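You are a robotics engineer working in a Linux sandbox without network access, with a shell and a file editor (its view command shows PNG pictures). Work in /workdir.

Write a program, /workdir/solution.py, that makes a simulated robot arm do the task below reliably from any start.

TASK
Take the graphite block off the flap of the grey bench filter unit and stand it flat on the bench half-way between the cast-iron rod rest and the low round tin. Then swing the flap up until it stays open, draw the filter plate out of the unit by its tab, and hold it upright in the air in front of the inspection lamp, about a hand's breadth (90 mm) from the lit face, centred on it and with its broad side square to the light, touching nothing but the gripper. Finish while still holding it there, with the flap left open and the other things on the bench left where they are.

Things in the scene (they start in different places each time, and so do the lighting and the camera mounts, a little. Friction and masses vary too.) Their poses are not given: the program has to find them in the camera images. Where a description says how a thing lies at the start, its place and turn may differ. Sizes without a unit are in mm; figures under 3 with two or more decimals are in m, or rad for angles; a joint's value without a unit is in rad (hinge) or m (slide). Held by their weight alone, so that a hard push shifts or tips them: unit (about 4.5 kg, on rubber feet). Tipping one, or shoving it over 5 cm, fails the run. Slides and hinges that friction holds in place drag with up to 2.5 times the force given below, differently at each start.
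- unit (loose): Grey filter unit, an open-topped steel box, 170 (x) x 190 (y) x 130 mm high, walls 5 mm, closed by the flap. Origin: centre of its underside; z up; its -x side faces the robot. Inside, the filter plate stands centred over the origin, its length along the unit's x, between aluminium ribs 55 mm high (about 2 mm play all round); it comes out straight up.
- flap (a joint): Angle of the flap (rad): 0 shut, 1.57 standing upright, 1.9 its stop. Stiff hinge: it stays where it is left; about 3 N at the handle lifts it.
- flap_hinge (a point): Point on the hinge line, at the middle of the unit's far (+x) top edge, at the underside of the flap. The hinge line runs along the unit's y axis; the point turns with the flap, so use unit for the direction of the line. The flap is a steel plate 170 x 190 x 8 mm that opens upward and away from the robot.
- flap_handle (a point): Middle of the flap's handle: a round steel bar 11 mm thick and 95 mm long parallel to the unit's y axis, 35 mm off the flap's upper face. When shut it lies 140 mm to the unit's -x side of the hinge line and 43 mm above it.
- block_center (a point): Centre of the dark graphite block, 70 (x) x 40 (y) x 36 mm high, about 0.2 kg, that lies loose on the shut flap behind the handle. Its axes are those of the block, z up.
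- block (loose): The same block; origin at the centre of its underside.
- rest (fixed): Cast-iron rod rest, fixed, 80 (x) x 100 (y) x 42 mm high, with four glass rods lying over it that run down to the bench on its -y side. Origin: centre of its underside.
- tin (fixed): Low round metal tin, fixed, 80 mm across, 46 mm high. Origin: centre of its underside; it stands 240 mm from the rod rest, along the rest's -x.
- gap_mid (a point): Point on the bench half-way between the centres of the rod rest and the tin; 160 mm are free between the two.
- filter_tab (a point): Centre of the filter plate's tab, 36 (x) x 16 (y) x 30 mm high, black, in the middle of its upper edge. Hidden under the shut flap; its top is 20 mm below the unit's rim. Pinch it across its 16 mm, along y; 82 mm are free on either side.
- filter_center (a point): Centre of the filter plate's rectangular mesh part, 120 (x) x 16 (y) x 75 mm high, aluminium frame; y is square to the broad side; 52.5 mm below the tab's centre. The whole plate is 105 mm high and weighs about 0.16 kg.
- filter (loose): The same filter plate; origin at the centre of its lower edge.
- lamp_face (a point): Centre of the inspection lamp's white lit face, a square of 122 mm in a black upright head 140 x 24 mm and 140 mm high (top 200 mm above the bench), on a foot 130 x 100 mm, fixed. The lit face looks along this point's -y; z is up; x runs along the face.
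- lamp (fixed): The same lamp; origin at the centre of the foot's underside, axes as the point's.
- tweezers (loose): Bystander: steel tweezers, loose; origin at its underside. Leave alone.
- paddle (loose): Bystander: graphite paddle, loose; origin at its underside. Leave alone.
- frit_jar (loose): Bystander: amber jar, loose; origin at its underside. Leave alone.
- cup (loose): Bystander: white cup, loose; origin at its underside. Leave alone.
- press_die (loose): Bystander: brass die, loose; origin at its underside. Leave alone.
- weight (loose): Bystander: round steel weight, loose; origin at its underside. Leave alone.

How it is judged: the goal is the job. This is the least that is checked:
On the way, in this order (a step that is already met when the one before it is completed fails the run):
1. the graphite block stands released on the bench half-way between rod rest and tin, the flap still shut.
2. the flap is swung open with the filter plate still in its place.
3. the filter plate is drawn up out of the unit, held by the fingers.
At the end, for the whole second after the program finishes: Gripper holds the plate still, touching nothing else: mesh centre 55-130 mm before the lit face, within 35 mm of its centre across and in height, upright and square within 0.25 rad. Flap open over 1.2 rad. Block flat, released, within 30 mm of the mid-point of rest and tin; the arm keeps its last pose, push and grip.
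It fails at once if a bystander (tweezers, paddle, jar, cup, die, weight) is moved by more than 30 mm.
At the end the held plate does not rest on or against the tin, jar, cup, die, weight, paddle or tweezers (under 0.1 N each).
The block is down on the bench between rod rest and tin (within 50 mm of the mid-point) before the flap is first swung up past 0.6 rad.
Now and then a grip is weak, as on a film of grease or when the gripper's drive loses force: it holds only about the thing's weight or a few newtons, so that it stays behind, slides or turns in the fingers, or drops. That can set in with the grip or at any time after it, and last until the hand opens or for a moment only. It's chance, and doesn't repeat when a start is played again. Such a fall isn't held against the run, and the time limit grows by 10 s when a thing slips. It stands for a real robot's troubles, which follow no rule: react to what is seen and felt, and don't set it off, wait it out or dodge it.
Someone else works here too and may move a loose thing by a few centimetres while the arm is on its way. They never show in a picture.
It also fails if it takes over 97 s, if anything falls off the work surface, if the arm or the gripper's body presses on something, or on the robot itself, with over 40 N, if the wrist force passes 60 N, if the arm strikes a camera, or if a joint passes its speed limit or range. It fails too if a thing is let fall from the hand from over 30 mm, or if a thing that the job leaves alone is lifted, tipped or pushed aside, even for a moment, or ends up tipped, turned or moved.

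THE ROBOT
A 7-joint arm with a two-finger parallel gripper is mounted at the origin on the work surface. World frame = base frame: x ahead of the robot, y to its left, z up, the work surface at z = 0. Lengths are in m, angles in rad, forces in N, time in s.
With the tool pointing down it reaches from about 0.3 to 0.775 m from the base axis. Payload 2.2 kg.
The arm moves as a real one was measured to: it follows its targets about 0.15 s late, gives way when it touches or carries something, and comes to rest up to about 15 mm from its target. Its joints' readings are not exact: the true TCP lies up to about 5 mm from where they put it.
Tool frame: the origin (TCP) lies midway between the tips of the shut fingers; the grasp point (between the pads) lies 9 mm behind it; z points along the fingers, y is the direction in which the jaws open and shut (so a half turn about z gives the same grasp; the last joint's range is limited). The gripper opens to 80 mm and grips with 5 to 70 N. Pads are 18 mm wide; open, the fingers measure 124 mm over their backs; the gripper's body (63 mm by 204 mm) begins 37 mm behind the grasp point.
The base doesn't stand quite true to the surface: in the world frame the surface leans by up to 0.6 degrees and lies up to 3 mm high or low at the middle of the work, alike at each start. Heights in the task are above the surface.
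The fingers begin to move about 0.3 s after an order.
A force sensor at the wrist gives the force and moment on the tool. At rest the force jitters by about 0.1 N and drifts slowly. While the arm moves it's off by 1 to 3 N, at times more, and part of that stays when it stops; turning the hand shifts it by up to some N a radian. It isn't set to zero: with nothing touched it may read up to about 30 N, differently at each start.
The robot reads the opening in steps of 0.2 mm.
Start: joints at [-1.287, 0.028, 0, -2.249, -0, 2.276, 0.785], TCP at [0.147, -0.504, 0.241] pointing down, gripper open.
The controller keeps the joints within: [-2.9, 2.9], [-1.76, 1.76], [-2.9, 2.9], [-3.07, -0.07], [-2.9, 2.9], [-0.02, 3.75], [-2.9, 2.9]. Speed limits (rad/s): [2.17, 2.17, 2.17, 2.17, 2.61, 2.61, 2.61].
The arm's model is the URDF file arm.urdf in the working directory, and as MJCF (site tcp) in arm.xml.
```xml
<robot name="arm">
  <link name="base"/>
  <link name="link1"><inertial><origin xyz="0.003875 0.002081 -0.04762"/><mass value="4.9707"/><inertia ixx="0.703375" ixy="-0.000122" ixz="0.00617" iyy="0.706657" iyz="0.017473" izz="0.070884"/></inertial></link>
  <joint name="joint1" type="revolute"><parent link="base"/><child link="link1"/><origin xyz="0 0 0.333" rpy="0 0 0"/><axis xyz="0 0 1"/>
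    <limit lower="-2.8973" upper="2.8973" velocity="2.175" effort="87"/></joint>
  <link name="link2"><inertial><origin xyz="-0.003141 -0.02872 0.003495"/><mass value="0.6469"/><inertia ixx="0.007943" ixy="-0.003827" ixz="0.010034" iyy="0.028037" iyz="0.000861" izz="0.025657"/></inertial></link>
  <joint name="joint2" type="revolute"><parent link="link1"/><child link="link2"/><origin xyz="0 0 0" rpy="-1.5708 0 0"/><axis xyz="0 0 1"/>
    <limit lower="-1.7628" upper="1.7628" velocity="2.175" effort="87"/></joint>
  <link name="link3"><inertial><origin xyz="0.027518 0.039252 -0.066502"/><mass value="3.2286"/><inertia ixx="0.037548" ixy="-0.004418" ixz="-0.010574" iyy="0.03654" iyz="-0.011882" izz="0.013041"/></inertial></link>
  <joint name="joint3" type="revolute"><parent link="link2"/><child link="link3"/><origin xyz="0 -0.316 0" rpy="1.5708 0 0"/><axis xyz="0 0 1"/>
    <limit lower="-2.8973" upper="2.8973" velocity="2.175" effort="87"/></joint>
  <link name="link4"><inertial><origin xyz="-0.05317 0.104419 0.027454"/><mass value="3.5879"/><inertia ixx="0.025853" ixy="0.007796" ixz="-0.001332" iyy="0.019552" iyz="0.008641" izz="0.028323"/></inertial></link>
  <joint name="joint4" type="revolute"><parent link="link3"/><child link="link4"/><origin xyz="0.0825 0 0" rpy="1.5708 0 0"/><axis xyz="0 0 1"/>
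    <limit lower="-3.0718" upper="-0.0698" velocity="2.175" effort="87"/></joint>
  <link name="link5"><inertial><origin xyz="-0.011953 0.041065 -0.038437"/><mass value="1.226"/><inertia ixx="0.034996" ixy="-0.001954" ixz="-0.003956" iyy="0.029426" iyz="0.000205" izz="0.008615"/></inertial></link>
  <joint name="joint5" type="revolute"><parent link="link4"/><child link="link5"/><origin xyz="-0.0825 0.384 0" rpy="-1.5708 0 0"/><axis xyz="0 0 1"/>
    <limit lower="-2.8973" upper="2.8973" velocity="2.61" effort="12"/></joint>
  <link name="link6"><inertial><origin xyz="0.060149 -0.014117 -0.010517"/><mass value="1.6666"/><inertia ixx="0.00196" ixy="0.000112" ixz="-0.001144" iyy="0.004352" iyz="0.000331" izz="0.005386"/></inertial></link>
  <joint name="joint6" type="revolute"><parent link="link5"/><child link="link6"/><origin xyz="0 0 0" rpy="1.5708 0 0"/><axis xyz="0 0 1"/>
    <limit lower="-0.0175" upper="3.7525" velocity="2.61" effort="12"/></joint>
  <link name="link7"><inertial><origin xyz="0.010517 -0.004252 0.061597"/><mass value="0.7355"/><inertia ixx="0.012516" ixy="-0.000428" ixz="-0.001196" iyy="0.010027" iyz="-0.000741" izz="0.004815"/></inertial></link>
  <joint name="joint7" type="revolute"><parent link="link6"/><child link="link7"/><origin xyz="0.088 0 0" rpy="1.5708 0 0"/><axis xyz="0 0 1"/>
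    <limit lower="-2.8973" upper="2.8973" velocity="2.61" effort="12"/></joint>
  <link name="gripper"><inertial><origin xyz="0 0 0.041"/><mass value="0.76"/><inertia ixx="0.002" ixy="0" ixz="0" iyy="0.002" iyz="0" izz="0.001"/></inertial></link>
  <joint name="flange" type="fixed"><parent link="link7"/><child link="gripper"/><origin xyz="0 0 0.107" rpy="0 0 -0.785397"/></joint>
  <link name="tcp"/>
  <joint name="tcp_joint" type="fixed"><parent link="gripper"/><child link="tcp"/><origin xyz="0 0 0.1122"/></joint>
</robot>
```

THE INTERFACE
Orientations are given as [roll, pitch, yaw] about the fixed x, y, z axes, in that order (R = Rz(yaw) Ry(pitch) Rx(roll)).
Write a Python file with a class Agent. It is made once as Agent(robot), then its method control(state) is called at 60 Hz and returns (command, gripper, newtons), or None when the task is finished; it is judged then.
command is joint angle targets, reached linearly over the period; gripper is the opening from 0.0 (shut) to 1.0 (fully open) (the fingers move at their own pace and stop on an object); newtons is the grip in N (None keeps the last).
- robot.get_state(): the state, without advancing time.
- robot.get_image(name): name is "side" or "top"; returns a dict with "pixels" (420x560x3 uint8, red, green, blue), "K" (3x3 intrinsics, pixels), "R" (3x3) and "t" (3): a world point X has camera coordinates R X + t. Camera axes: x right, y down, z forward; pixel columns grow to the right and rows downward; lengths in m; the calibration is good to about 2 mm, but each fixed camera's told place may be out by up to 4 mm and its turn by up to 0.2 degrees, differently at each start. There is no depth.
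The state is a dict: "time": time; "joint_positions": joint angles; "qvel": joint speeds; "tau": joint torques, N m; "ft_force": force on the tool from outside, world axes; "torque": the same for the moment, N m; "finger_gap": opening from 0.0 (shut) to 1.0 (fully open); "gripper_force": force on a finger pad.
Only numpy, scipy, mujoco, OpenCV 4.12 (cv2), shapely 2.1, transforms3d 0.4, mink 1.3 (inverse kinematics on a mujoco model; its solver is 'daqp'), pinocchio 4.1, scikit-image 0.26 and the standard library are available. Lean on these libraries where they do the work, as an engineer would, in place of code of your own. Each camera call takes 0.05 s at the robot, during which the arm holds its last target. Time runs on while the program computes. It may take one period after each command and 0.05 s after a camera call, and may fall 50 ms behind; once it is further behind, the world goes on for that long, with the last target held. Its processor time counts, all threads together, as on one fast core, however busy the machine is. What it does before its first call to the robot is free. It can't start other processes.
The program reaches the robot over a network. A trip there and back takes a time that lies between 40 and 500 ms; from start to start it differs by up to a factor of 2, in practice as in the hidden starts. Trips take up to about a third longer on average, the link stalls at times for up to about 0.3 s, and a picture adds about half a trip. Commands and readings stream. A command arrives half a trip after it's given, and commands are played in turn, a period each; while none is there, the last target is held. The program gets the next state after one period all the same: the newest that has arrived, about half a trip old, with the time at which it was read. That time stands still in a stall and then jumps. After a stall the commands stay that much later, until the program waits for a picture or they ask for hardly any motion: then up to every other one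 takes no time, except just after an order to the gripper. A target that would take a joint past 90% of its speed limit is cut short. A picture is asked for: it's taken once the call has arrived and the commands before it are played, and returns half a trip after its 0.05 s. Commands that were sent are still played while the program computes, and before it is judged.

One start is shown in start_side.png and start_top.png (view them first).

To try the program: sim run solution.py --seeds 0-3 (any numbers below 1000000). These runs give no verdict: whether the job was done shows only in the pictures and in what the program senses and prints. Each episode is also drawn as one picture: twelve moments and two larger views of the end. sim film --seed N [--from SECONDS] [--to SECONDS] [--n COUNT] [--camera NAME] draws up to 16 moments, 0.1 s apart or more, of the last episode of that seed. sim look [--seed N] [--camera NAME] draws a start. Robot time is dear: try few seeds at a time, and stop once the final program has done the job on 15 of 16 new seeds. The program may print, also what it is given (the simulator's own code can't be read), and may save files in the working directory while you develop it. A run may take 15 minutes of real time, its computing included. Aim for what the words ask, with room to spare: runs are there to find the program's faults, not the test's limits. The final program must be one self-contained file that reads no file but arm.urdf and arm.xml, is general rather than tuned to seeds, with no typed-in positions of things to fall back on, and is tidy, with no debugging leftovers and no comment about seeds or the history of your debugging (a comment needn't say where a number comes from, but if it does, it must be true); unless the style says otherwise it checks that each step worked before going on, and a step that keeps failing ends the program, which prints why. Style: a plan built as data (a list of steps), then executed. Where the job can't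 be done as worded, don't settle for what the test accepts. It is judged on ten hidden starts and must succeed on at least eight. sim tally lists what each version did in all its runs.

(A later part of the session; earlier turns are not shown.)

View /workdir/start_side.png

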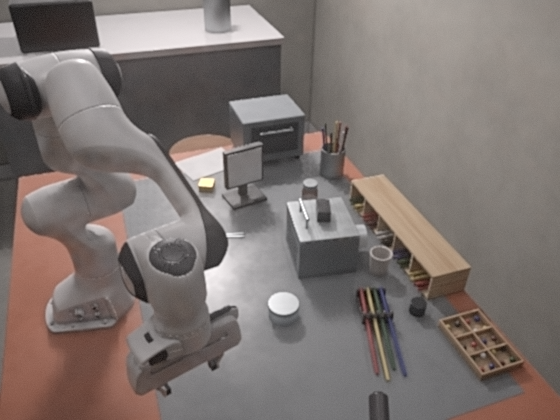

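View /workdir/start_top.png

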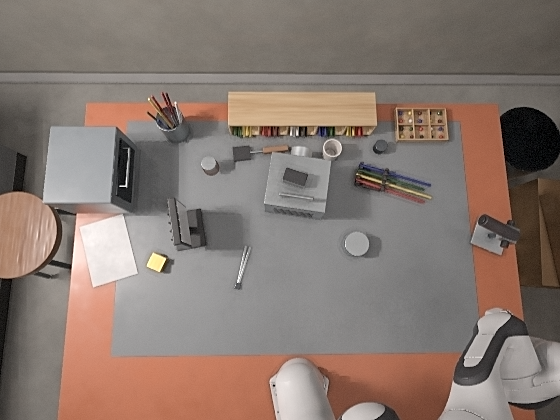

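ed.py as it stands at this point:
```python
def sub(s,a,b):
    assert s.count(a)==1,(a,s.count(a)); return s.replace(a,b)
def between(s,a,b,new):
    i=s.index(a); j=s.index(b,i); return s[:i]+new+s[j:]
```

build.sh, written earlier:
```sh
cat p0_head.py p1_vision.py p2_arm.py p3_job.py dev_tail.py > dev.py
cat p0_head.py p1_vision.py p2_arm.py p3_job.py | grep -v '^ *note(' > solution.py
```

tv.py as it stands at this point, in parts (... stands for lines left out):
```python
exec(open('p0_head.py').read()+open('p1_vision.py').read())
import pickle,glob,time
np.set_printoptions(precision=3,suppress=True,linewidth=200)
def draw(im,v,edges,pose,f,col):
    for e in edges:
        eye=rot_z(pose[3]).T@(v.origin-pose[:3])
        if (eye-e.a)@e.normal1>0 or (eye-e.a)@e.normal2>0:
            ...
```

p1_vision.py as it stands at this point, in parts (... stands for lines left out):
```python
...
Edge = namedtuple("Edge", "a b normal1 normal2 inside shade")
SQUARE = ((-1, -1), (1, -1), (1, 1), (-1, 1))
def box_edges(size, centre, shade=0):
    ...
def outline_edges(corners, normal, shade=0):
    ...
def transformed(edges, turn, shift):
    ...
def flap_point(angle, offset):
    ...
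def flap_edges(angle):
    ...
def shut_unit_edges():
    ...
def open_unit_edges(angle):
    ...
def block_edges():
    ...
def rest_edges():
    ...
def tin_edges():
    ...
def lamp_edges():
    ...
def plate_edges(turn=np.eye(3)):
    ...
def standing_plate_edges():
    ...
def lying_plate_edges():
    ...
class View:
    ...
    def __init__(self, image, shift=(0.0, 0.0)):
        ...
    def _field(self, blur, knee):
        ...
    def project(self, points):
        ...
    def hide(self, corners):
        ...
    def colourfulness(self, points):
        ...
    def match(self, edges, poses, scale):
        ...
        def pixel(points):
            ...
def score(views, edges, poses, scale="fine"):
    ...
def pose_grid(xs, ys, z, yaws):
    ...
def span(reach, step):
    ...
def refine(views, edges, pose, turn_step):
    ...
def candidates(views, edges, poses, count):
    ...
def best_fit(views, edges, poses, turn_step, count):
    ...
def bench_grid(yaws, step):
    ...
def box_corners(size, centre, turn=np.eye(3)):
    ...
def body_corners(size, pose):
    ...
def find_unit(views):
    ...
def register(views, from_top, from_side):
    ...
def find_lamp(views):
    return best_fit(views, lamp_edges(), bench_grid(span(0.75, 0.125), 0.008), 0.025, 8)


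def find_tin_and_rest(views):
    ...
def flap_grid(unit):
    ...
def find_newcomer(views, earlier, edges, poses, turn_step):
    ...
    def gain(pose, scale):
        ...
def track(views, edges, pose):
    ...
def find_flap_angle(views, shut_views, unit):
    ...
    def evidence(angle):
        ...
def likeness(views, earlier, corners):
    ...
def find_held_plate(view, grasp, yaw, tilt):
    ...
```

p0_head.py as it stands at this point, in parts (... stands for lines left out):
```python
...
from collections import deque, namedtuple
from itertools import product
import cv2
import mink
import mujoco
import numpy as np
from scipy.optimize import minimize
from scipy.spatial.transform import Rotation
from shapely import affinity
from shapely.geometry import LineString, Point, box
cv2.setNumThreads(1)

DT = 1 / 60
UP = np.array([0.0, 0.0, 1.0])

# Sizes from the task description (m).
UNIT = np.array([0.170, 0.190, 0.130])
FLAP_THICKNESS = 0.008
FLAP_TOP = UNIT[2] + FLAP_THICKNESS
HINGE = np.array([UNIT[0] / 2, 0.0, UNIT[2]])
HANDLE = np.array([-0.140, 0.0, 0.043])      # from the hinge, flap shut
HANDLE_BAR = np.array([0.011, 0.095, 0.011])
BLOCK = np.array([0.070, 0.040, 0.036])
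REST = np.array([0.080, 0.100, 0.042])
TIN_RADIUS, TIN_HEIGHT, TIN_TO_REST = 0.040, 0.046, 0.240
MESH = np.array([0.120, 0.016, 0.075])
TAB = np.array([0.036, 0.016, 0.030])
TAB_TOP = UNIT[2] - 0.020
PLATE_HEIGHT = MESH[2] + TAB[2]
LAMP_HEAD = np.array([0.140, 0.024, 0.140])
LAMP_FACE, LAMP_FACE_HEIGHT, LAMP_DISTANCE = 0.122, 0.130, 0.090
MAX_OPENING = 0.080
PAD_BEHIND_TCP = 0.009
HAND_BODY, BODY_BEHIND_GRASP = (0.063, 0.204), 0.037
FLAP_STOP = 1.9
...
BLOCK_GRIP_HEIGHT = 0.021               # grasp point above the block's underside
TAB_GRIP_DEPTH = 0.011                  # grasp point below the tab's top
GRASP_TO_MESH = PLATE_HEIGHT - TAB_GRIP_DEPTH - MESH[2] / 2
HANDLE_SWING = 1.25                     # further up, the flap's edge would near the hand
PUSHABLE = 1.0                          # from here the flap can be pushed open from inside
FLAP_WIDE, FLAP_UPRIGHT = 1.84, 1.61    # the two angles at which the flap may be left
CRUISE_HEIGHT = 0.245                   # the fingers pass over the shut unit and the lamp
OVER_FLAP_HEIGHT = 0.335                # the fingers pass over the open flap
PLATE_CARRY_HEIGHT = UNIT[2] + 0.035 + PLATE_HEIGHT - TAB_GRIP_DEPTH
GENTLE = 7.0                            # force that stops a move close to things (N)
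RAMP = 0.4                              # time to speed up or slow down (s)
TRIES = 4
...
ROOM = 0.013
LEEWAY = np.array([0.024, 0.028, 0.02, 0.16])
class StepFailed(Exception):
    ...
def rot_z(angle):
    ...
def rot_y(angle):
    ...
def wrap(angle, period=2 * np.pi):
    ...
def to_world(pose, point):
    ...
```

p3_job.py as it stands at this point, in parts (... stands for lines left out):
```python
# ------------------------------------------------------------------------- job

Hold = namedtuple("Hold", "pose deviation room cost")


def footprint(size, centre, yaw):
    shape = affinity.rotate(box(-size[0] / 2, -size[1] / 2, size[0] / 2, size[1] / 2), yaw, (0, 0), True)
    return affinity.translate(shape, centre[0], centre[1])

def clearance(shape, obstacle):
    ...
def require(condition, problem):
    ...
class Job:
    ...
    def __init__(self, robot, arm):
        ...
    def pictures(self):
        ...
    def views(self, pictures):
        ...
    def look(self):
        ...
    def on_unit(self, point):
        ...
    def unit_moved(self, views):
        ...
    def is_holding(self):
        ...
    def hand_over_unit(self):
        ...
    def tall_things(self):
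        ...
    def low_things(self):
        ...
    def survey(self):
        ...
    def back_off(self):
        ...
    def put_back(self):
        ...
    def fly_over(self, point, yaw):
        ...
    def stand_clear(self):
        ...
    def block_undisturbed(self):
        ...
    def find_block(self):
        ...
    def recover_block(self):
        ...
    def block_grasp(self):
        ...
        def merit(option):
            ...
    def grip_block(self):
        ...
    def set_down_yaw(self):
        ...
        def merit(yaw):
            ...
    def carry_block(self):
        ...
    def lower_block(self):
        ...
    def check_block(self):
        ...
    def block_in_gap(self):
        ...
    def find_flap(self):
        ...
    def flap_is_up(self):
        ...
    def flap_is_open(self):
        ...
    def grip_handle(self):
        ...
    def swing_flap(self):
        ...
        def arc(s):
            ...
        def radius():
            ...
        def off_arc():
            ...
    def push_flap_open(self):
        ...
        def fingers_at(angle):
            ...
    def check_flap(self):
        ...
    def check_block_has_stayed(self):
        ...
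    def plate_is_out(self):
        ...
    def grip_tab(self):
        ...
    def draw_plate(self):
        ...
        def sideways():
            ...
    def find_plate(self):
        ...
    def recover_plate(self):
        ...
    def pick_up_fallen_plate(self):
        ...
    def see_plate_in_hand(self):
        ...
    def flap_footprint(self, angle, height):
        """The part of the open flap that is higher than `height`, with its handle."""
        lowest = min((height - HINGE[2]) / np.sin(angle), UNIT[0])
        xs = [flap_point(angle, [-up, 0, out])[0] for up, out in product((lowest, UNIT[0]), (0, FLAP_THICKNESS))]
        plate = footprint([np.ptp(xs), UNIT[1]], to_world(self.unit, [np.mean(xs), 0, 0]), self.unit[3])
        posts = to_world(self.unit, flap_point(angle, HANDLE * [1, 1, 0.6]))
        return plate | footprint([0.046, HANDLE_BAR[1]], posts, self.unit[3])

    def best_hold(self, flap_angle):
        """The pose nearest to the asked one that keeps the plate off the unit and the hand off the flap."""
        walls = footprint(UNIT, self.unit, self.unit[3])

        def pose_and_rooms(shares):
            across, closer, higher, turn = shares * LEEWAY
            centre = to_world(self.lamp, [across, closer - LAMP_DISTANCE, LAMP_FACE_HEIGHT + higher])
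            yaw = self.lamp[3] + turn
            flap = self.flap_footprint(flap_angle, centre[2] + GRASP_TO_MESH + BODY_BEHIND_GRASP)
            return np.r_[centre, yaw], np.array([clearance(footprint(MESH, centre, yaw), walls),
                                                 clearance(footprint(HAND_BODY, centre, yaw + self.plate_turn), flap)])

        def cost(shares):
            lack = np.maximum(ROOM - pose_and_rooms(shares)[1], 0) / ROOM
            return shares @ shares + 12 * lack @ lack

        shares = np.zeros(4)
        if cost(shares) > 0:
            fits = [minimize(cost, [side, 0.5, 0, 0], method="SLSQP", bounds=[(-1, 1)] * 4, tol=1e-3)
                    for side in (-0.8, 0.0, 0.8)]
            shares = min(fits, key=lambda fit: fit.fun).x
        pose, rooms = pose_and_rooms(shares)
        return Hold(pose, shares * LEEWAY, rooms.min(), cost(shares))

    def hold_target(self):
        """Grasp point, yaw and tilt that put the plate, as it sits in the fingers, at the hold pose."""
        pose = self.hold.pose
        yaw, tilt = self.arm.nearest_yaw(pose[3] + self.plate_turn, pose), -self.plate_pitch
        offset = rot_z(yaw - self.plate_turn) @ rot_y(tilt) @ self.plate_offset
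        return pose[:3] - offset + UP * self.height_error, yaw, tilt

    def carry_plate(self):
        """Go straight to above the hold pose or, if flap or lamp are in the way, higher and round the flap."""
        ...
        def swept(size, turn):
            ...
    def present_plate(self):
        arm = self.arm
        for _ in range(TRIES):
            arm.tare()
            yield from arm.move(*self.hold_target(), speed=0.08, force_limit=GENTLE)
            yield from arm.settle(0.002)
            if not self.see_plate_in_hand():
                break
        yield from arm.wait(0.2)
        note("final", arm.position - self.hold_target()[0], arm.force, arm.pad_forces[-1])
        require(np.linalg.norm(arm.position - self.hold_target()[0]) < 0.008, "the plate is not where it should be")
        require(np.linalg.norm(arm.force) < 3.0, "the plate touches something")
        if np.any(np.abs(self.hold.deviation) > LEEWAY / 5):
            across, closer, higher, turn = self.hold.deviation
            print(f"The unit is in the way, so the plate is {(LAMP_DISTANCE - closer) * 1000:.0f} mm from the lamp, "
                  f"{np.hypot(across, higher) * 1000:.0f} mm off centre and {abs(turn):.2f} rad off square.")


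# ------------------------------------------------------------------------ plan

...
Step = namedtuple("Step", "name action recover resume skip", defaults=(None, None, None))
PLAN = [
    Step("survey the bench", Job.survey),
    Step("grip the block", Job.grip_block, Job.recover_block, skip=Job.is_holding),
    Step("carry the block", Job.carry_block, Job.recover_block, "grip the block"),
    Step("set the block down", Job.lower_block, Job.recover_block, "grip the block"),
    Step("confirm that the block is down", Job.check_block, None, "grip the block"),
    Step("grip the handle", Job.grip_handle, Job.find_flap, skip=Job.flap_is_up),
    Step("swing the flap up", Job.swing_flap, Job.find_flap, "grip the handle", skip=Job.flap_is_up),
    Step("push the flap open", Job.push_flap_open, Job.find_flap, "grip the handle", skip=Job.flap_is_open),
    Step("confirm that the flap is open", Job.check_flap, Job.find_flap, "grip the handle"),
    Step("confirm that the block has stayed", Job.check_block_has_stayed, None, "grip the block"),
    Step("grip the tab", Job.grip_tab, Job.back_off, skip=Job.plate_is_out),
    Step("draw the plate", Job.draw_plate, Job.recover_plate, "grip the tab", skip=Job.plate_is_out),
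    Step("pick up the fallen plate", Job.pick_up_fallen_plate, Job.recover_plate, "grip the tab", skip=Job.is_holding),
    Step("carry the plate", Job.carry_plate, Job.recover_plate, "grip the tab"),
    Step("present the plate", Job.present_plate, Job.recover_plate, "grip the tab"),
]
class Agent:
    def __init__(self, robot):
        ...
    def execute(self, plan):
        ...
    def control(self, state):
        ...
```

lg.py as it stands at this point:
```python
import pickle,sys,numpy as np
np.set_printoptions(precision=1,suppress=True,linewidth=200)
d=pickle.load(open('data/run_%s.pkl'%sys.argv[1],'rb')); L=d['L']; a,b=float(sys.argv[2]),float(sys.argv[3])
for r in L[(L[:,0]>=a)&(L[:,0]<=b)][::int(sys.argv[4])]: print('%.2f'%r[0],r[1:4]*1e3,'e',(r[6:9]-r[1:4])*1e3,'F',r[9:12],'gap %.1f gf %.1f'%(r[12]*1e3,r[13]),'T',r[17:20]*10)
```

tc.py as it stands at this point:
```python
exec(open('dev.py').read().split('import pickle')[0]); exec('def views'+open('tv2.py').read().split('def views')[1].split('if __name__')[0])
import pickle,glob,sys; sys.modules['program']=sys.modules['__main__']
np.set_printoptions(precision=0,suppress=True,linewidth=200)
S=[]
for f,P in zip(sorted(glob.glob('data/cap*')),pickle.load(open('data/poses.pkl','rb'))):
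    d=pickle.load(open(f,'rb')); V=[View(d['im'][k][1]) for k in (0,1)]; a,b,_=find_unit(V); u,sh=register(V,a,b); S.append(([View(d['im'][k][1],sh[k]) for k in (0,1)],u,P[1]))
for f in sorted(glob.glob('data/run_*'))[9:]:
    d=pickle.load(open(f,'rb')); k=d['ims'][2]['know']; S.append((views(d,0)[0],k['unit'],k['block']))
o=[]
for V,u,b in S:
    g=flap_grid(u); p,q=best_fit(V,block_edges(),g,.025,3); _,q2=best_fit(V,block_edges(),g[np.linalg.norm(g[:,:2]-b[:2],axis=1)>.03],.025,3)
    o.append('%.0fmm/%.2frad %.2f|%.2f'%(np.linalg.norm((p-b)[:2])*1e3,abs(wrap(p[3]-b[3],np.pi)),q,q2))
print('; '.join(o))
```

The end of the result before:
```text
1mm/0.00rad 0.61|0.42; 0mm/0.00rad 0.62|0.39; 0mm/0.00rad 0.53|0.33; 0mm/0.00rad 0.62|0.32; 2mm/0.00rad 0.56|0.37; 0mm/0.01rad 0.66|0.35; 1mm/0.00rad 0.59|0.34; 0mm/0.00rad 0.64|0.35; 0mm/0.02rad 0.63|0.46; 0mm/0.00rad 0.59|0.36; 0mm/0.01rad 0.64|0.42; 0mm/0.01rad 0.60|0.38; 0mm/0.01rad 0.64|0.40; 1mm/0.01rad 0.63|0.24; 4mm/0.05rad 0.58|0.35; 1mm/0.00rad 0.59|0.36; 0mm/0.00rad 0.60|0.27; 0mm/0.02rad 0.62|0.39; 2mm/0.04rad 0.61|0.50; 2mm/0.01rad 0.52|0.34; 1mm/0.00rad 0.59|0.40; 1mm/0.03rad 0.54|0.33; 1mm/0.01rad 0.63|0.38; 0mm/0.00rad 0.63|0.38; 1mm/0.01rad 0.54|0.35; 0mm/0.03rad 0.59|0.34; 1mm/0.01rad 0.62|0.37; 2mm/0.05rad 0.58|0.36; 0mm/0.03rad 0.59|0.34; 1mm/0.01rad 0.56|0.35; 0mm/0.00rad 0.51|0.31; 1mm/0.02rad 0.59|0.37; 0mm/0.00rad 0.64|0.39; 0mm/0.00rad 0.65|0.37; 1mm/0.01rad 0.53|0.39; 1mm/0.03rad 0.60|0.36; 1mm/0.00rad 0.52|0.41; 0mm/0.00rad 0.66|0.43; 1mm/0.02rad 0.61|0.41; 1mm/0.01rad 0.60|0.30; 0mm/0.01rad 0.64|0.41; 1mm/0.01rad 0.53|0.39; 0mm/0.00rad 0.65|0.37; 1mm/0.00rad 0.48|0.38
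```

```bash
cd /workdir; md5sum solution.py; sim run solution.py --seeds 3001-3008
```

```text
396266d4d100d454028fecffc23368eb  solution.py
seed 3001: ran (63.07 s, 1.88 s of it while the program computed)
  peaks (forces smoothed over 0.04 s; joint_speed as a share of its limit): {'wrist_N': 14.18, 'joint_speed': 0.52}
  printed:
    Could not carry the block: the grip has gone weak (12 N).
    Done: the filter plate is held in front of the lamp.
seed 3002: ran (62.88 s, 1.5 s of it while the program computed)
  peaks (forces smoothed over 0.04 s; joint_speed as a share of its limit): {'wrist_N': 16.56, 'joint_speed': 0.56}
  printed:
    Could not draw the plate: the grip has gone weak (22 N).
    The unit is in the way, so the plate is 62 mm from the lamp, 13 mm off centre and 0.12 rad off square.
    Done: the filter plate is held in front of the lamp.
seed 3003: ran (52.18 s, 2.27 s of it while the program computed)
  peaks (forces smoothed over 0.04 s; joint_speed as a share of its limit): {'wrist_N': 16.2, 'joint_speed': 0.55}
  printed:
    Could not carry the plate: there is no room for plate and hand between the unit and the lamp.
    Could not carry the plate: there is no room for plate and hand between the unit and the lamp.
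    Could not carry the plate: there is no room for plate and hand between the unit and the lamp.
    Could not carry the plate: there is no room for plate and hand between the unit and the lamp.
    Giving up after 4 tries.
seed 3004: ran (56.94 s, 1.82 s of it while the program computed)
  peaks (forces smoothed over 0.04 s; joint_speed as a share of its limit): {'wrist_N': 13.73, 'joint_speed': 0.53}
  printed:
    Done: the filter plate is held in front of the lamp.
seed 3005: ran (55.64 s, 1.25 s of it while the program computed)
  peaks (forces smoothed over 0.04 s; joint_speed as a share of its limit): {'wrist_N': 15.01, 'joint_speed': 0.55}
  printed:
    Done: the filter plate is held in front of the lamp.
seed 3006: ran (52.36 s, 1.52 s of it while the program computed)
  peaks (forces smoothed over 0.04 s; joint_speed as a share of its limit): {'wrist_N': 18.2, 'joint_speed': 0.55}
  printed:
    Done: the filter plate is held in front of the lamp.
seed 3007: ran (57.53 s, 1.69 s of it while the program computed)
  peaks (forces smoothed over 0.04 s; joint_speed as a share of its limit): {'wrist_N': 16.27, 'joint_speed': 0.53}
  printed:
    Done: the filter plate is held in front of the lamp.
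seed 3008: ran (55.63 s, 1.37 s of it while the program computed)
  peaks (forces smoothed over 0.04 s; joint_speed as a share of its limit): {'wrist_N': 11.73, 'joint_speed': 0.55}
  printed:
    The unit is in the way, so the plate is 62 mm from the lamp, 10 mm off centre and 0.08 rad off square.
    Done: the filter plate is held in front of the lamp.
seed 3001 drawn, picture: /workdir/pics/film_82_3001.png
seed 3002 drawn, picture: /workdir/pics/film_82_3002.png
seed 3003 drawn, picture: /workdir/pics/film_82_3003.png
seed 3004 drawn, picture: /workdir/pics/film_82_3004.png
seed 3005 drawn, picture: /workdir/pics/film_82_3005.png
seed 3006 drawn, picture: /workdir/pics/film_82_3006.png
seed 3007 drawn, picture: /workdir/pics/film_82_3007.png
seed 3008 drawn, picture: /workdir/pics/film_82_3008.png
8 run
```

View /workdir/pics/film_82_3003.png

```bash
cd /workdir; sed 's/^    Step("grip the block".*/    Step("end", lambda j: (note("rel",rot_z(-j.unit[3])@(j.lamp-j.unit)[:3],j.lamp[3]-j.unit[3],j.best_hold(1.84),j.best_hold(1.61)),1\/0)),/' dev.py > dev2.py; sim run dev2.py --seeds 3002,3003,3008 | grep 'seed.*ran\|survey \[\|rel'
```

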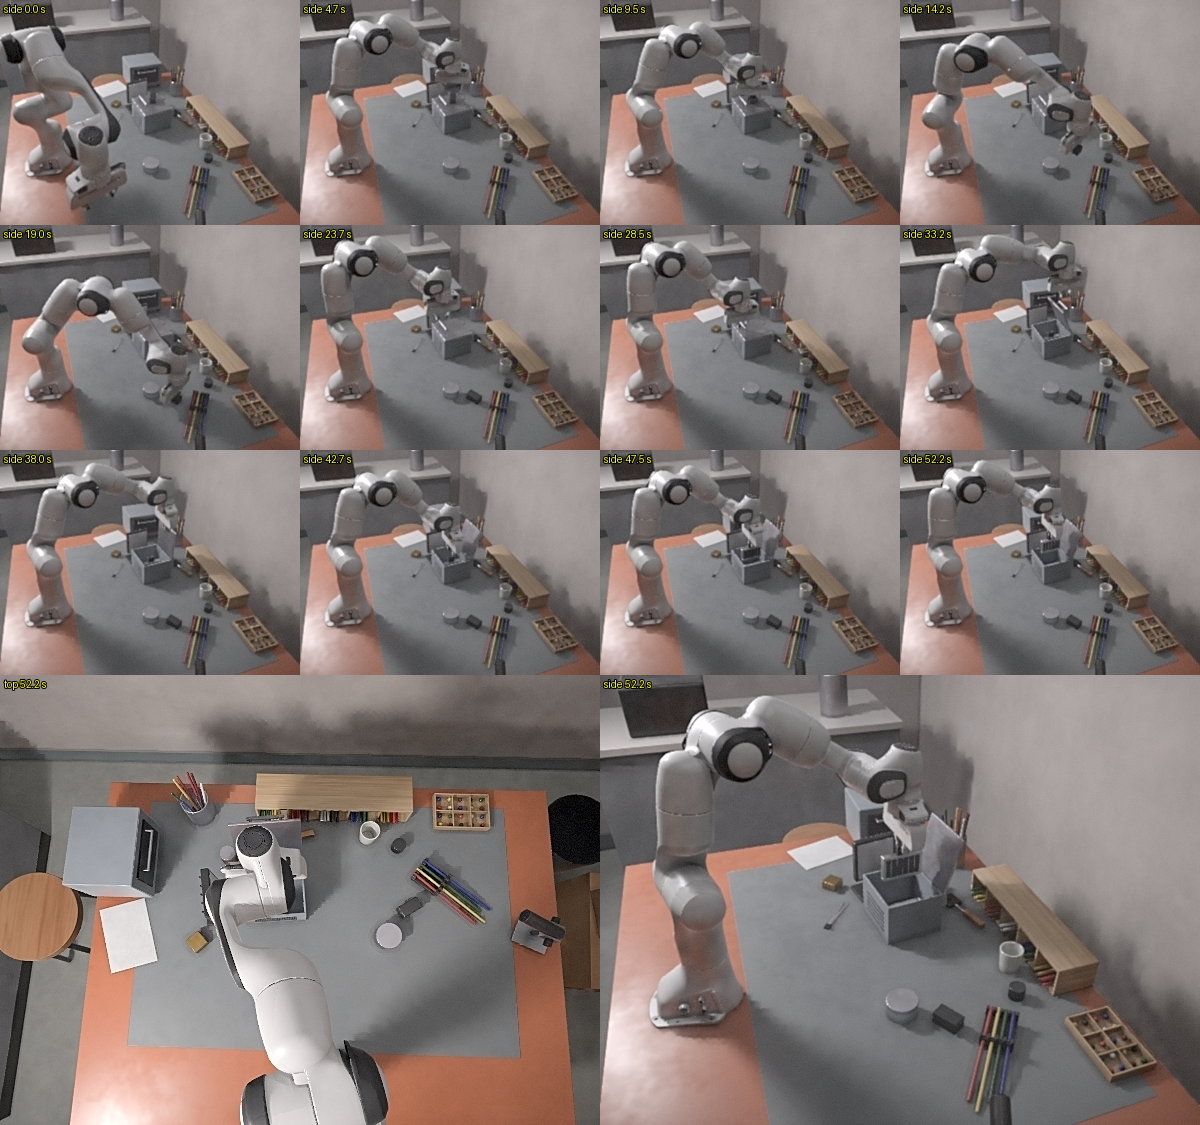

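```text
seed 3002: ran (3.47 s, 1.75 s of it while the program computed)
    0.0 survey [ 0.451  0.144  0.    -0.04 ] [ 0.49   0.174  0.138 -0.937] [ 0.507 -0.198  0.   ] [ 0.515  0.315  0.    -0.157] 0.472
    0.0 rel [0.057 0.173 0.   ] -0.117 Hold(pose=array([ 0.492,  0.256,  0.13 , -0.04 ]), deviation=array([-0.013,  0.028,  0.   ,  0.117]), room=np.float64(0.010409640194841146), cost=np.float64(2.312186397471363)) Hold(pose=array([ 0.493,  0.256,  0.13 , -0.04 ]), deviation=array([-0.013,  0.028,  0.   ,  0.117]), room=np.float64(0.010365267392380154), cost=np.float64(2.3117595932795374))
        Step("end", lambda j: (note("rel",rot_z(-j.unit[3])@(j.lamp-j.unit)[:3],j.lamp[3]-j.unit[3],j.best_hold(1.84),j.best_hold(1.61)),1/0)),
seed 3003: ran (2.73 s, 1.12 s of it while the program computed)
    0.0 survey [0.561 0.16  0.    0.096] [0.581 0.182 0.138 1.198] [ 0.532 -0.271  0.   ] [0.529 0.323 0.    0.158] 0.390
    0.0 rel [-0.016  0.165  0.   ] 0.062 Hold(pose=array([0.562, 0.265, 0.13 , 0.095]), deviation=array([ 0.024,  0.028,  0.   , -0.062]), room=np.float64(0.0017299266375757503), cost=np.float64(11.16894773087748)) Hold(pose=array([0.562, 0.265, 0.13 , 0.095]), deviation=array([ 0.024,  0.028,  0.   , -0.062]), room=np.float64(0.0017299266375757503), cost=np.float64(11.16894773087748))
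        Step("end", lambda j: (note("rel",rot_z(-j.unit[3])@(j.lamp-j.unit)[:3],j.lamp[3]-j.unit[3],j.best_hold(1.84),j.best_hold(1.61)),1/0)),
seed 3008: ran (3.4 s, 1.7 s of it while the program computed)
    0.0 survey [0.481 0.169 0.    0.125] [0.527 0.142 0.138 1.367] [ 0.529 -0.309  0.   ] [ 0.476  0.354  0.    -0.198] 0.332
    0.0 rel [0.017 0.185 0.   ] -0.323 Hold(pose=array([ 0.453,  0.296,  0.13 , -0.116]), deviation=array([-0.01 ,  0.028, -0.   ,  0.082]), room=np.float64(0.012190049278083542), cost=np.float64(1.4987583440553558)) Hold(pose=array([ 0.453,  0.296,  0.13 , -0.116]), deviation=array([-0.01 ,  0.028, -0.   ,  0.082]), room=np.float64(0.012190049278083542), cost=np.float64(1.4987583440553558))
        Step("end", lambda j: (note("rel",rot_z(-j.unit[3])@(j.lamp-j.unit)[:3],j.lamp[3]-j.unit[3],j.best_hold(1.84),j.best_hold(1.61)),1/0)),
```

```bash
cd /workdir; python - <<'E'
from ed import *
s=open('p1_vision.py').read()
s=sub(s,'''    return best_fit(views, lamp_edges(), bench_grid(span(0.75, 0.125), 0.008), 0.025, 8)
''','''    """The side camera looks along y, so that coordinate is taken from the top camera alone."""
    pose, quality = best_fit(views, lamp_edges(), bench_grid(span(0.75, 0.125), 0.008), 0.025, 8)
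    along_y = pose + pose_grid([0], span(0.006, 0.0005), 0, [0])
    return along_y[score(views[:1], lamp_edges(), along_y).argmax()], quality
''')
open('p1_vision.py','w').write(s)
s=open('p0_head.py').read()
s=sub(s,"FLAP_THICKNESS = 0.008","WALL, FLAP_THICKNESS = 0.005, 0.008")
open('p0_head.py','w').write(s)
s=open('p3_job.py').read()
s=between(s,"    def best_hold","    def hold_target",'''    def best_hold(self, flap_angle):
        """The pose nearest to the asked one that keeps the plate off the unit and the hand off the flap.

        Hanging the plate in the unit's open top comes last, because the wall then shades part of it.
        """
        opening = footprint(UNIT - 2 * WALL, self.unit, self.unit[3])
        walls = footprint(UNIT, self.unit, self.unit[3]) - opening

        def hold(shares):
            across, closer, higher, turn = shares * LEEWAY
            centre = to_world(self.lamp, [across, closer - LAMP_DISTANCE, LAMP_FACE_HEIGHT + higher])
            yaw = self.lamp[3] + turn
            flap = self.flap_footprint(flap_angle, centre[2] + GRASP_TO_MESH + BODY_BEHIND_GRASP)
            rooms = np.array([clearance(footprint(MESH, centre, yaw), walls),
                              clearance(footprint(HAND_BODY, centre, yaw + self.plate_turn), flap)])
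            lack = np.maximum(ROOM - rooms, 0) / ROOM
            shaded = opening.contains(Point(centre[:2]))
            cost = shares @ shares + 12 * lack @ lack + 3 * shaded
            return Hold(np.r_[centre, yaw], shares * LEEWAY, rooms.min(), shaded, cost)

        as_asked = hold(np.zeros(4))
        if as_asked.cost == 0:
            return as_asked
        fits = [minimize(lambda shares: hold(shares).cost, [across, closer, 0, 0], method="SLSQP",
                         bounds=[(-1, 1)] * 4, tol=1e-3) for across, closer in product((-0.9, 0, 0.9), (0.9, -0.9))]
        return hold(min(fits, key=lambda fit: fit.fun).x)

''')
s=sub(s,'"pose deviation room cost"','"pose deviation room shaded cost"')
s=sub(s,'''rad off square.")
''','''rad off square.")
        if self.hold.shaded:
            print("There is no room between the unit and the lamp: the plate hangs free in the unit's open top, "
                  "whose wall shades its lower part.")
''')
open('p3_job.py','w').write(s)
E
sh build.sh; cat > mc.py <<'E'
exec(open('dev.py').read().split('import pickle')[0])
import pickle,glob,time
np.set_printoptions(precision=3,suppress=True,linewidth=200)
class A: goal=np.zeros(5)
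o=[]
for f,P in zip(sorted(glob.glob('data/cap*')),pickle.load(open('data/poses.pkl','rb'))):
    d=pickle.load(open(f,'rb')); V=[View(d['im'][k][1]) for k in (0,1)]; a,b,_=find_unit(V); u,sh=register(V,a,b); o.append(find_lamp([View(d['im'][k][1],sh[k]) for k in (0,1)])[0][1]-P[2][1])
print(np.array(o)*1e3)
def ev(u,l):
    j=Job(None,A()); j.unit,j.lamp=np.array(u),np.array(l); h=[j.best_hold(a) for a in (FLAP_WIDE,FLAP_UPRIGHT)]
    return h[1] if h[1].cost<h[0].cost-.2 else h[0]
for u,l in [([.561,.16,0,.096],[.529,.323,0,.158]),([.451,.144,0,-.04],[.515,.315,0,-.157]),([.481,.169,0,.125],[.476,.354,0,-.198]),([.464,.115,0,-.085],[.555,.31,0,.167])]:
    t=time.time(); print(ev(u,l),time.time()-t)
r=np.random.default_rng(0); H=[]
while len(H)<500:
    u=[r.uniform(.45,.59),r.uniform(-.12,.18),0,r.uniform(-.25,.25)]; l=np.array([r.uniform(.42,.62),r.uniform(.28,.47),0,r.uniform(-.29,.29)])
    if footprint(UNIT,u,u[3]).distance(footprint([.13,.1],to_world(l,[0,.012,0]),l[3]))>.025: H.append(ev(u,l))
room=np.array([h.room for h in H]); print('dev>0.2',np.mean([np.any(abs(h.deviation)>LEEWAY/5) for h in H]),'shaded',np.mean([h.shaded for h in H]),'room<3',np.mean(room<.003),'room<7',np.mean(room<.007))
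E
python mc.py
```

```text
[-1.  -1.  -1.  -1.5 -2.  -1.  -0.5 -0.5 -1.  -2.5 -0.5  0.  -1.   0.5  0.  -0.5 -1.  -0.5 -0.5 -1.5 -0.5  0.  -1.  -0.5]
Hold(pose=array([0.548, 0.226, 0.13 , 0.139]), deviation=array([ 0.003, -0.009, -0.   , -0.019]), room=np.float64(0.012823921868241496), shaded=True, cost=np.float64(3.1399491622805598)) 0.3276786804199219
Hold(pose=array([ 0.492,  0.256,  0.13 , -0.04 ]), deviation=array([-0.013,  0.028,  0.   ,  0.117]), room=np.float64(0.010378812182889944), shaded=False, cost=np.float64(2.322659555798993)) 0.2646758556365967
Hold(pose=array([ 0.453,  0.295,  0.13 , -0.11 ]), deviation=array([-0.011,  0.028, -0.   ,  0.088]), room=np.float64(0.012148647346694855), shaded=False, cost=np.float64(1.5666549023532077)) 0.14560747146606445
Hold(pose=array([0.542, 0.245, 0.15 , 0.007]), deviation=array([-0.024,  0.028,  0.02 , -0.16 ]), room=np.float64(0.009243614088651944), shaded=False, cost=np.float64(5.00192438686207)) 0.10111045837402344
dev>0.2 0.108 shaded 0.002 room<3 0.006 room<7 0.008
```

```bash
cd /workdir; md5sum solution.py; sim run solution.py --seeds 3003,4001-4007 | grep -v 'printed\|drawn'; ls -t pics | head -8
```

```text
5b75d05708fb8f2ff88f933e2890139a  solution.py
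seed 3003: ran (54.69 s, 2.01 s of it while the program computed)
  peaks (forces smoothed over 0.04 s; joint_speed as a share of its limit): {'wrist_N': 16.11, 'joint_speed': 0.55}
    The unit is in the way, so the plate is 99 mm from the lamp, 3 mm off centre and 0.02 rad off square.
    There is no room between the unit and the lamp: the plate hangs free in the unit's open top, whose wall shades its lower part.
    Done: the filter plate is held in front of the lamp.
seed 4001: ran (53.68 s, 1.61 s of it while the program computed)
  peaks (forces smoothed over 0.04 s; joint_speed as a share of its limit): {'wrist_N': 11.97, 'joint_speed': 0.55}
    Done: the filter plate is held in front of the lamp.
seed 4002: ran (57.1 s, 2.21 s of it while the program computed)
  peaks (forces smoothed over 0.04 s; joint_speed as a share of its limit): {'wrist_N': 17.03, 'joint_speed': 0.52}
    Done: the filter plate is held in front of the lamp.
seed 4003: ran (60.8 s, 2.24 s of it while the program computed)
  peaks (forces smoothed over 0.04 s; joint_speed as a share of its limit): {'wrist_N': 15.38, 'joint_speed': 0.55}
    Done: the filter plate is held in front of the lamp.
seed 4004: ran (58.83 s, 1.62 s of it while the program computed)
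  peaks (forces smoothed over 0.04 s; joint_speed as a share of its limit): {'wrist_N': 14.93, 'joint_speed': 0.56}
    Could not draw the plate: the grip has gone weak (14 N).
    Done: the filter plate is held in front of the lamp.
seed 4005: ran (54.14 s, 1.62 s of it while the program computed)
  peaks (forces smoothed over 0.04 s; joint_speed as a share of its limit): {'wrist_N': 10.38, 'joint_speed': 0.75}
    Done: the filter plate is held in front of the lamp.
seed 4006: ran (57.53 s, 1.77 s of it while the program computed)
  peaks (forces smoothed over 0.04 s; joint_speed as a share of its limit): {'wrist_N': 15.27, 'joint_speed': 0.55}
    Done: the filter plate is held in front of the lamp.
seed 4007: ran (51.54 s, 1.62 s of it while the program computed)
  peaks (forces smoothed over 0.04 s; joint_speed as a share of its limit): {'wrist_N': 15.34, 'joint_speed': 0.52}
    Done: the filter plate is held in front of the lamp.
8 run
film_93_4007.png
film_93_4006.png
film_93_4005.png
film_93_4004.png
film_93_4003.png
film_93_4002.png
film_93_4001.png
film_93_3003.png
```

```bash
cd /workdir; sim run solution.py --seeds 4008-4016 | grep -v 'printed\|drawn'; python - <<'E'
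import cv2,glob,numpy as np
F=sorted(glob.glob('pics/film_*_40??.png'),key=lambda f:f[-8:])+['pics/film_93_3003.png']
T=[]
for f in F:
    im=cv2.imread(f)[675:]; t=np.hstack([im[130:330,170:490],im[110:400,790:1070][:][::1] if 0 else cv2.resize(im[100:420,780:1080],None,fx=1,fy=1)[:200]*0]) if 0 else np.hstack([cv2.resize(im[110:330,170:490],(465,320),interpolation=cv2.INTER_CUBIC),im[100:420,780:1080]])
    cv2.putText(t,f[-8:-4],(5,18),0,.6,(0,255,0),2); T.append(t)
T.append(T[0]*0)
cv2.imwrite('pics/a.png',np.vstack([np.hstack(T[i:i+2]) for i in range(0,10,2)])); cv2.imwrite('pics/b.png',np.vstack([np.hstack(T[i:i+2]) for i in range(10,18,2)]))
E
```

View /workdir/pics/a.png

View /workdir/pics/b.png

```text
seed 4008: ran (55.11 s, 2.3 s of it while the program computed)
  peaks (forces smoothed over 0.04 s; joint_speed as a share of its limit): {'wrist_N': 15.54, 'joint_speed': 0.54}
    Done: the filter plate is held in front of the lamp.
seed 4009: ran (54.98 s, 2.19 s of it while the program computed)
  peaks (forces smoothed over 0.04 s; joint_speed as a share of its limit): {'wrist_N': 18.84, 'joint_speed': 0.52}
    The unit is in the way, so the plate is 81 mm from the lamp, 0 mm off centre and 0.02 rad off square.
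    Done: the filter plate is held in front of the lamp.
seed 4010: ran (63.03 s, 2.27 s of it while the program computed)
  peaks (forces smoothed over 0.04 s; joint_speed as a share of its limit): {'wrist_N': 16.66, 'joint_speed': 0.79}
    Done: the filter plate is held in front of the lamp.
seed 4011: ran (56.11 s, 2.0 s of it while the program computed)
  peaks (forces smoothed over 0.04 s; joint_speed as a share of its limit): {'wrist_N': 12.38, 'joint_speed': 0.53}
    The unit is in the way, so the plate is 88 mm from the lamp, 18 mm off centre and 0.07 rad off square.
    Done: the filter plate is held in front of the lamp.
seed 4012: ran (53.13 s, 1.59 s of it while the program computed)
  peaks (forces smoothed over 0.04 s; joint_speed as a share of its limit): {'wrist_N': 9.23, 'joint_speed': 0.55}
    Done: the filter plate is held in front of the lamp.
seed 4013: ran (55.99 s, 1.67 s of it while the program computed)
  peaks (forces smoothed over 0.04 s; joint_speed as a share of its limit): {'wrist_N': 19.81, 'joint_speed': 0.53}
    Done: the filter plate is held in front of the lamp.
seed 4014: ran (53.09 s, 1.61 s of it while the program computed)
  peaks (forces smoothed over 0.04 s; joint_speed as a share of its limit): {'wrist_N': 13.97, 'joint_speed': 0.52}
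    Done: the filter plate is held in front of the lamp.
seed 4015: ran (53.99 s, 1.55 s of it while the program computed)
  peaks (forces smoothed over 0.04 s; joint_speed as a share of its limit): {'wrist_N': 17.78, 'joint_speed': 0.77}
    Done: the filter plate is held in front of the lamp.
seed 4016: ran (54.22 s, 1.57 s of it while the program computed)
  peaks (forces smoothed over 0.04 s; joint_speed as a share of its limit): {'wrist_N': 13.78, 'joint_speed': 0.76}
    Done: the filter plate is held in front of the lamp.
9 run
```

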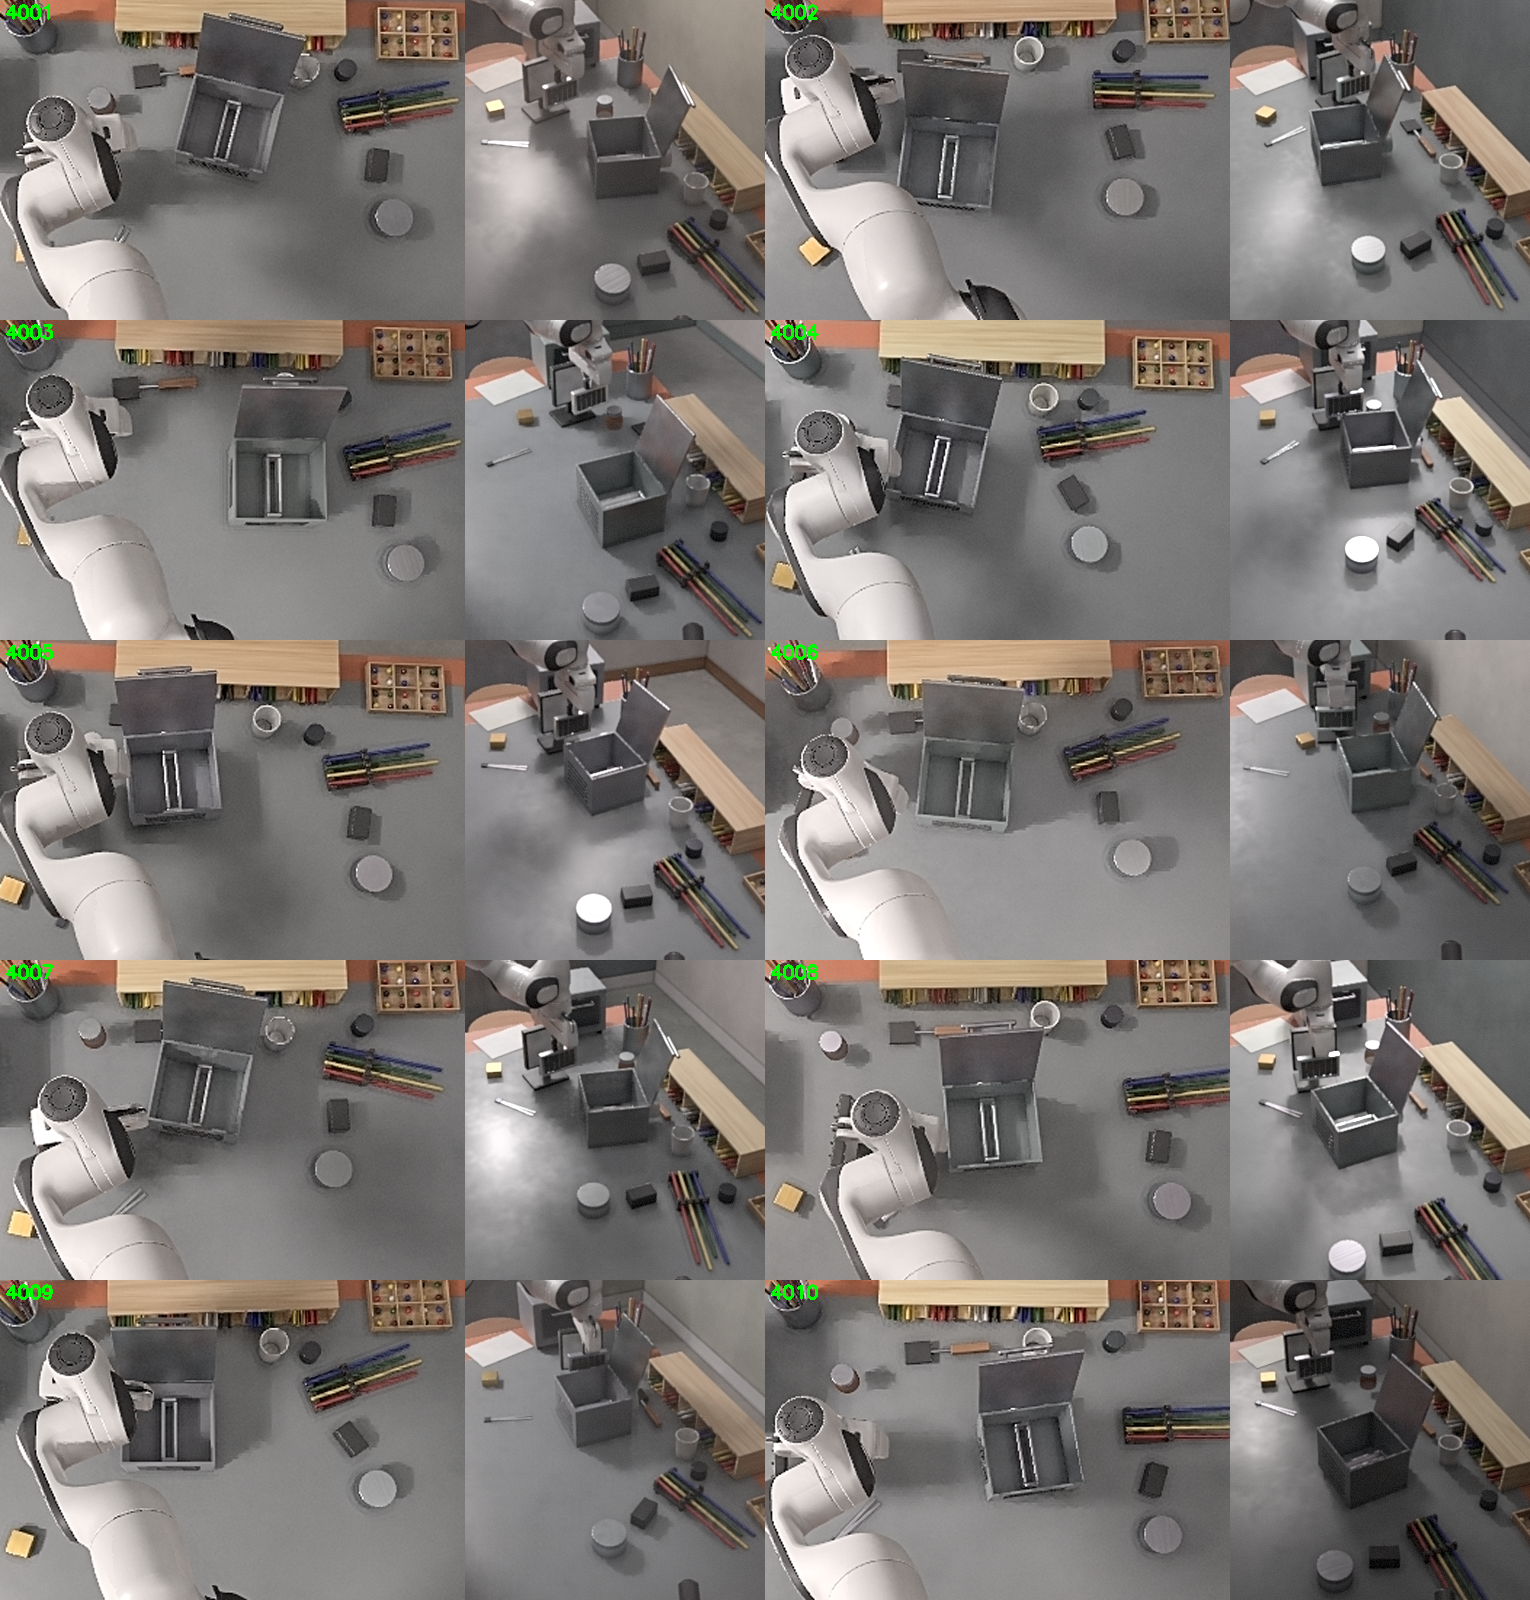

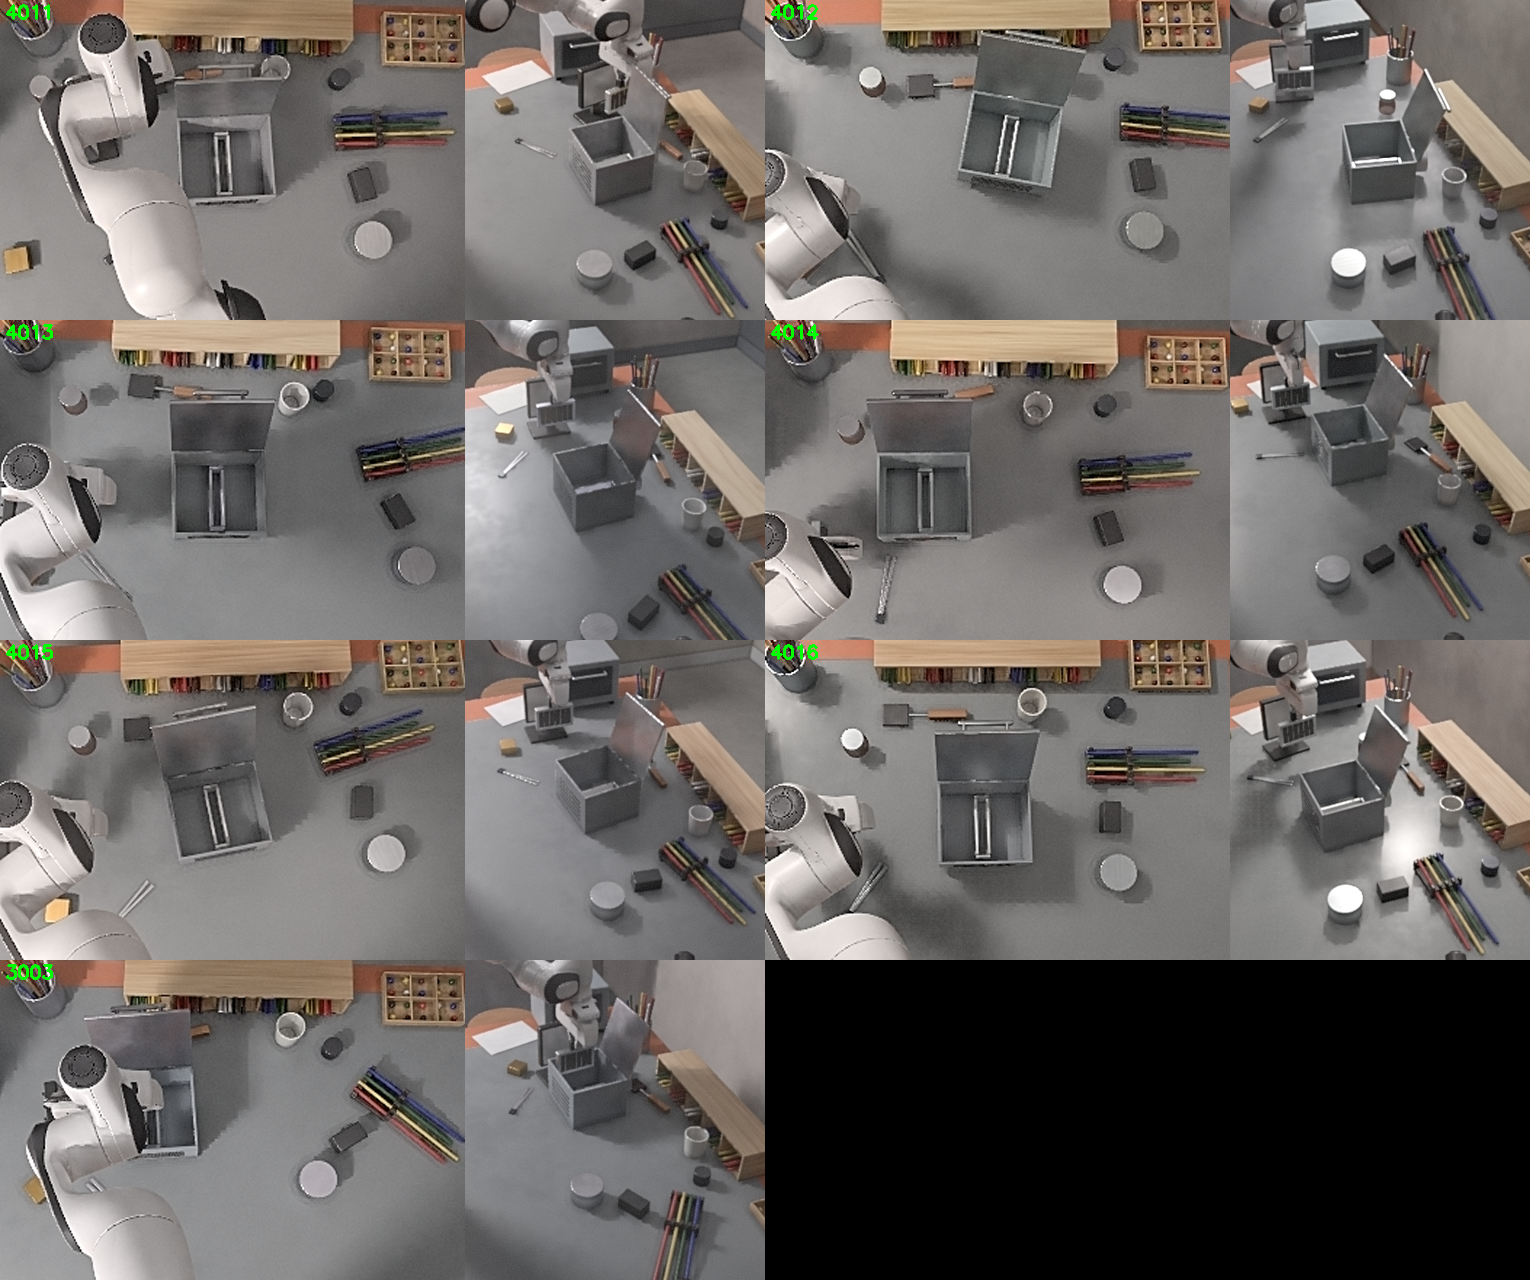

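```bash
cd /workdir; mkdir -p dev; for f in *.py build.sh o.txt data; do [ $f != solution.py ] && mv $f dev/; done; rm -rf __pycache__; md5sum solution.py; wc -l solution.py; grep -n "note(\|seed\b\|pickle" solution.py; sim tally | tail -12; ls
```

```text
5b75d05708fb8f2ff88f933e2890139a  solution.py
1191 solution.py
version 4, dev.py: 4 runs, on seeds 0-3; peak wrist force 17 N, highest fall 0 mm, largest shift of a thing to be left alone 0 mm
version 5, devdrop.py: 4 runs, on seeds 4-7; peak wrist force 30 N, highest fall 176 mm, largest shift of a thing to be left alone 0 mm
version 6, devdrop.py: 4 runs, on seeds 4-7; peak wrist force 20 N, highest fall 172 mm, largest shift of a thing to be left alone 61 mm
version 7, dev.py: 8 runs, on seeds 7-14; peak wrist force 17 N, highest fall 61 mm, largest shift of a thing to be left alone 0 mm
version 8, devdrop.py: 3 runs, on seeds 15-17; peak wrist force 18 N, highest fall 61 mm, largest shift of a thing to be left alone 0 mm
version 9, dev.py: 2 runs, on seeds 109,116; peak wrist force 15 N, highest fall 0 mm, largest shift of a thing to be left alone 0 mm
version 10, devdrop.py: 2 runs, on seeds 12-13; peak wrist force 17 N, highest fall 65 mm, largest shift of a thing to be left alone 1 mm
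version 11, solution.py: 8 runs, on seeds 2001-2008; peak wrist force 18 N, highest fall 0 mm, largest shift of a thing to be left alone 0 mm
version 12, dev2.py: 1 runs, on seeds 2008; peak wrist force 6 N, highest fall 0 mm, largest shift of a thing to be left alone 0 mm
version 13, solution.py: 8 runs, on seeds 3001-3008; peak wrist force 18 N, highest fall 0 mm, largest shift of a thing to be left alone 0 mm
version 14, dev2.py: 3 runs, on seeds 3002-3003,3008; peak wrist force 0 N, highest fall 0 mm, largest shift of a thing to be left alone 0 mm
version 15, solution.py as it stands: 17 runs, on seeds 3003,4001-4016; peak wrist force 20 N, highest fall 0 mm, largest shift of a thing to be left alone 0 mm
arm.urdf
arm.xml
dev
pics
solution.py
start_side.png
start_top.png
```

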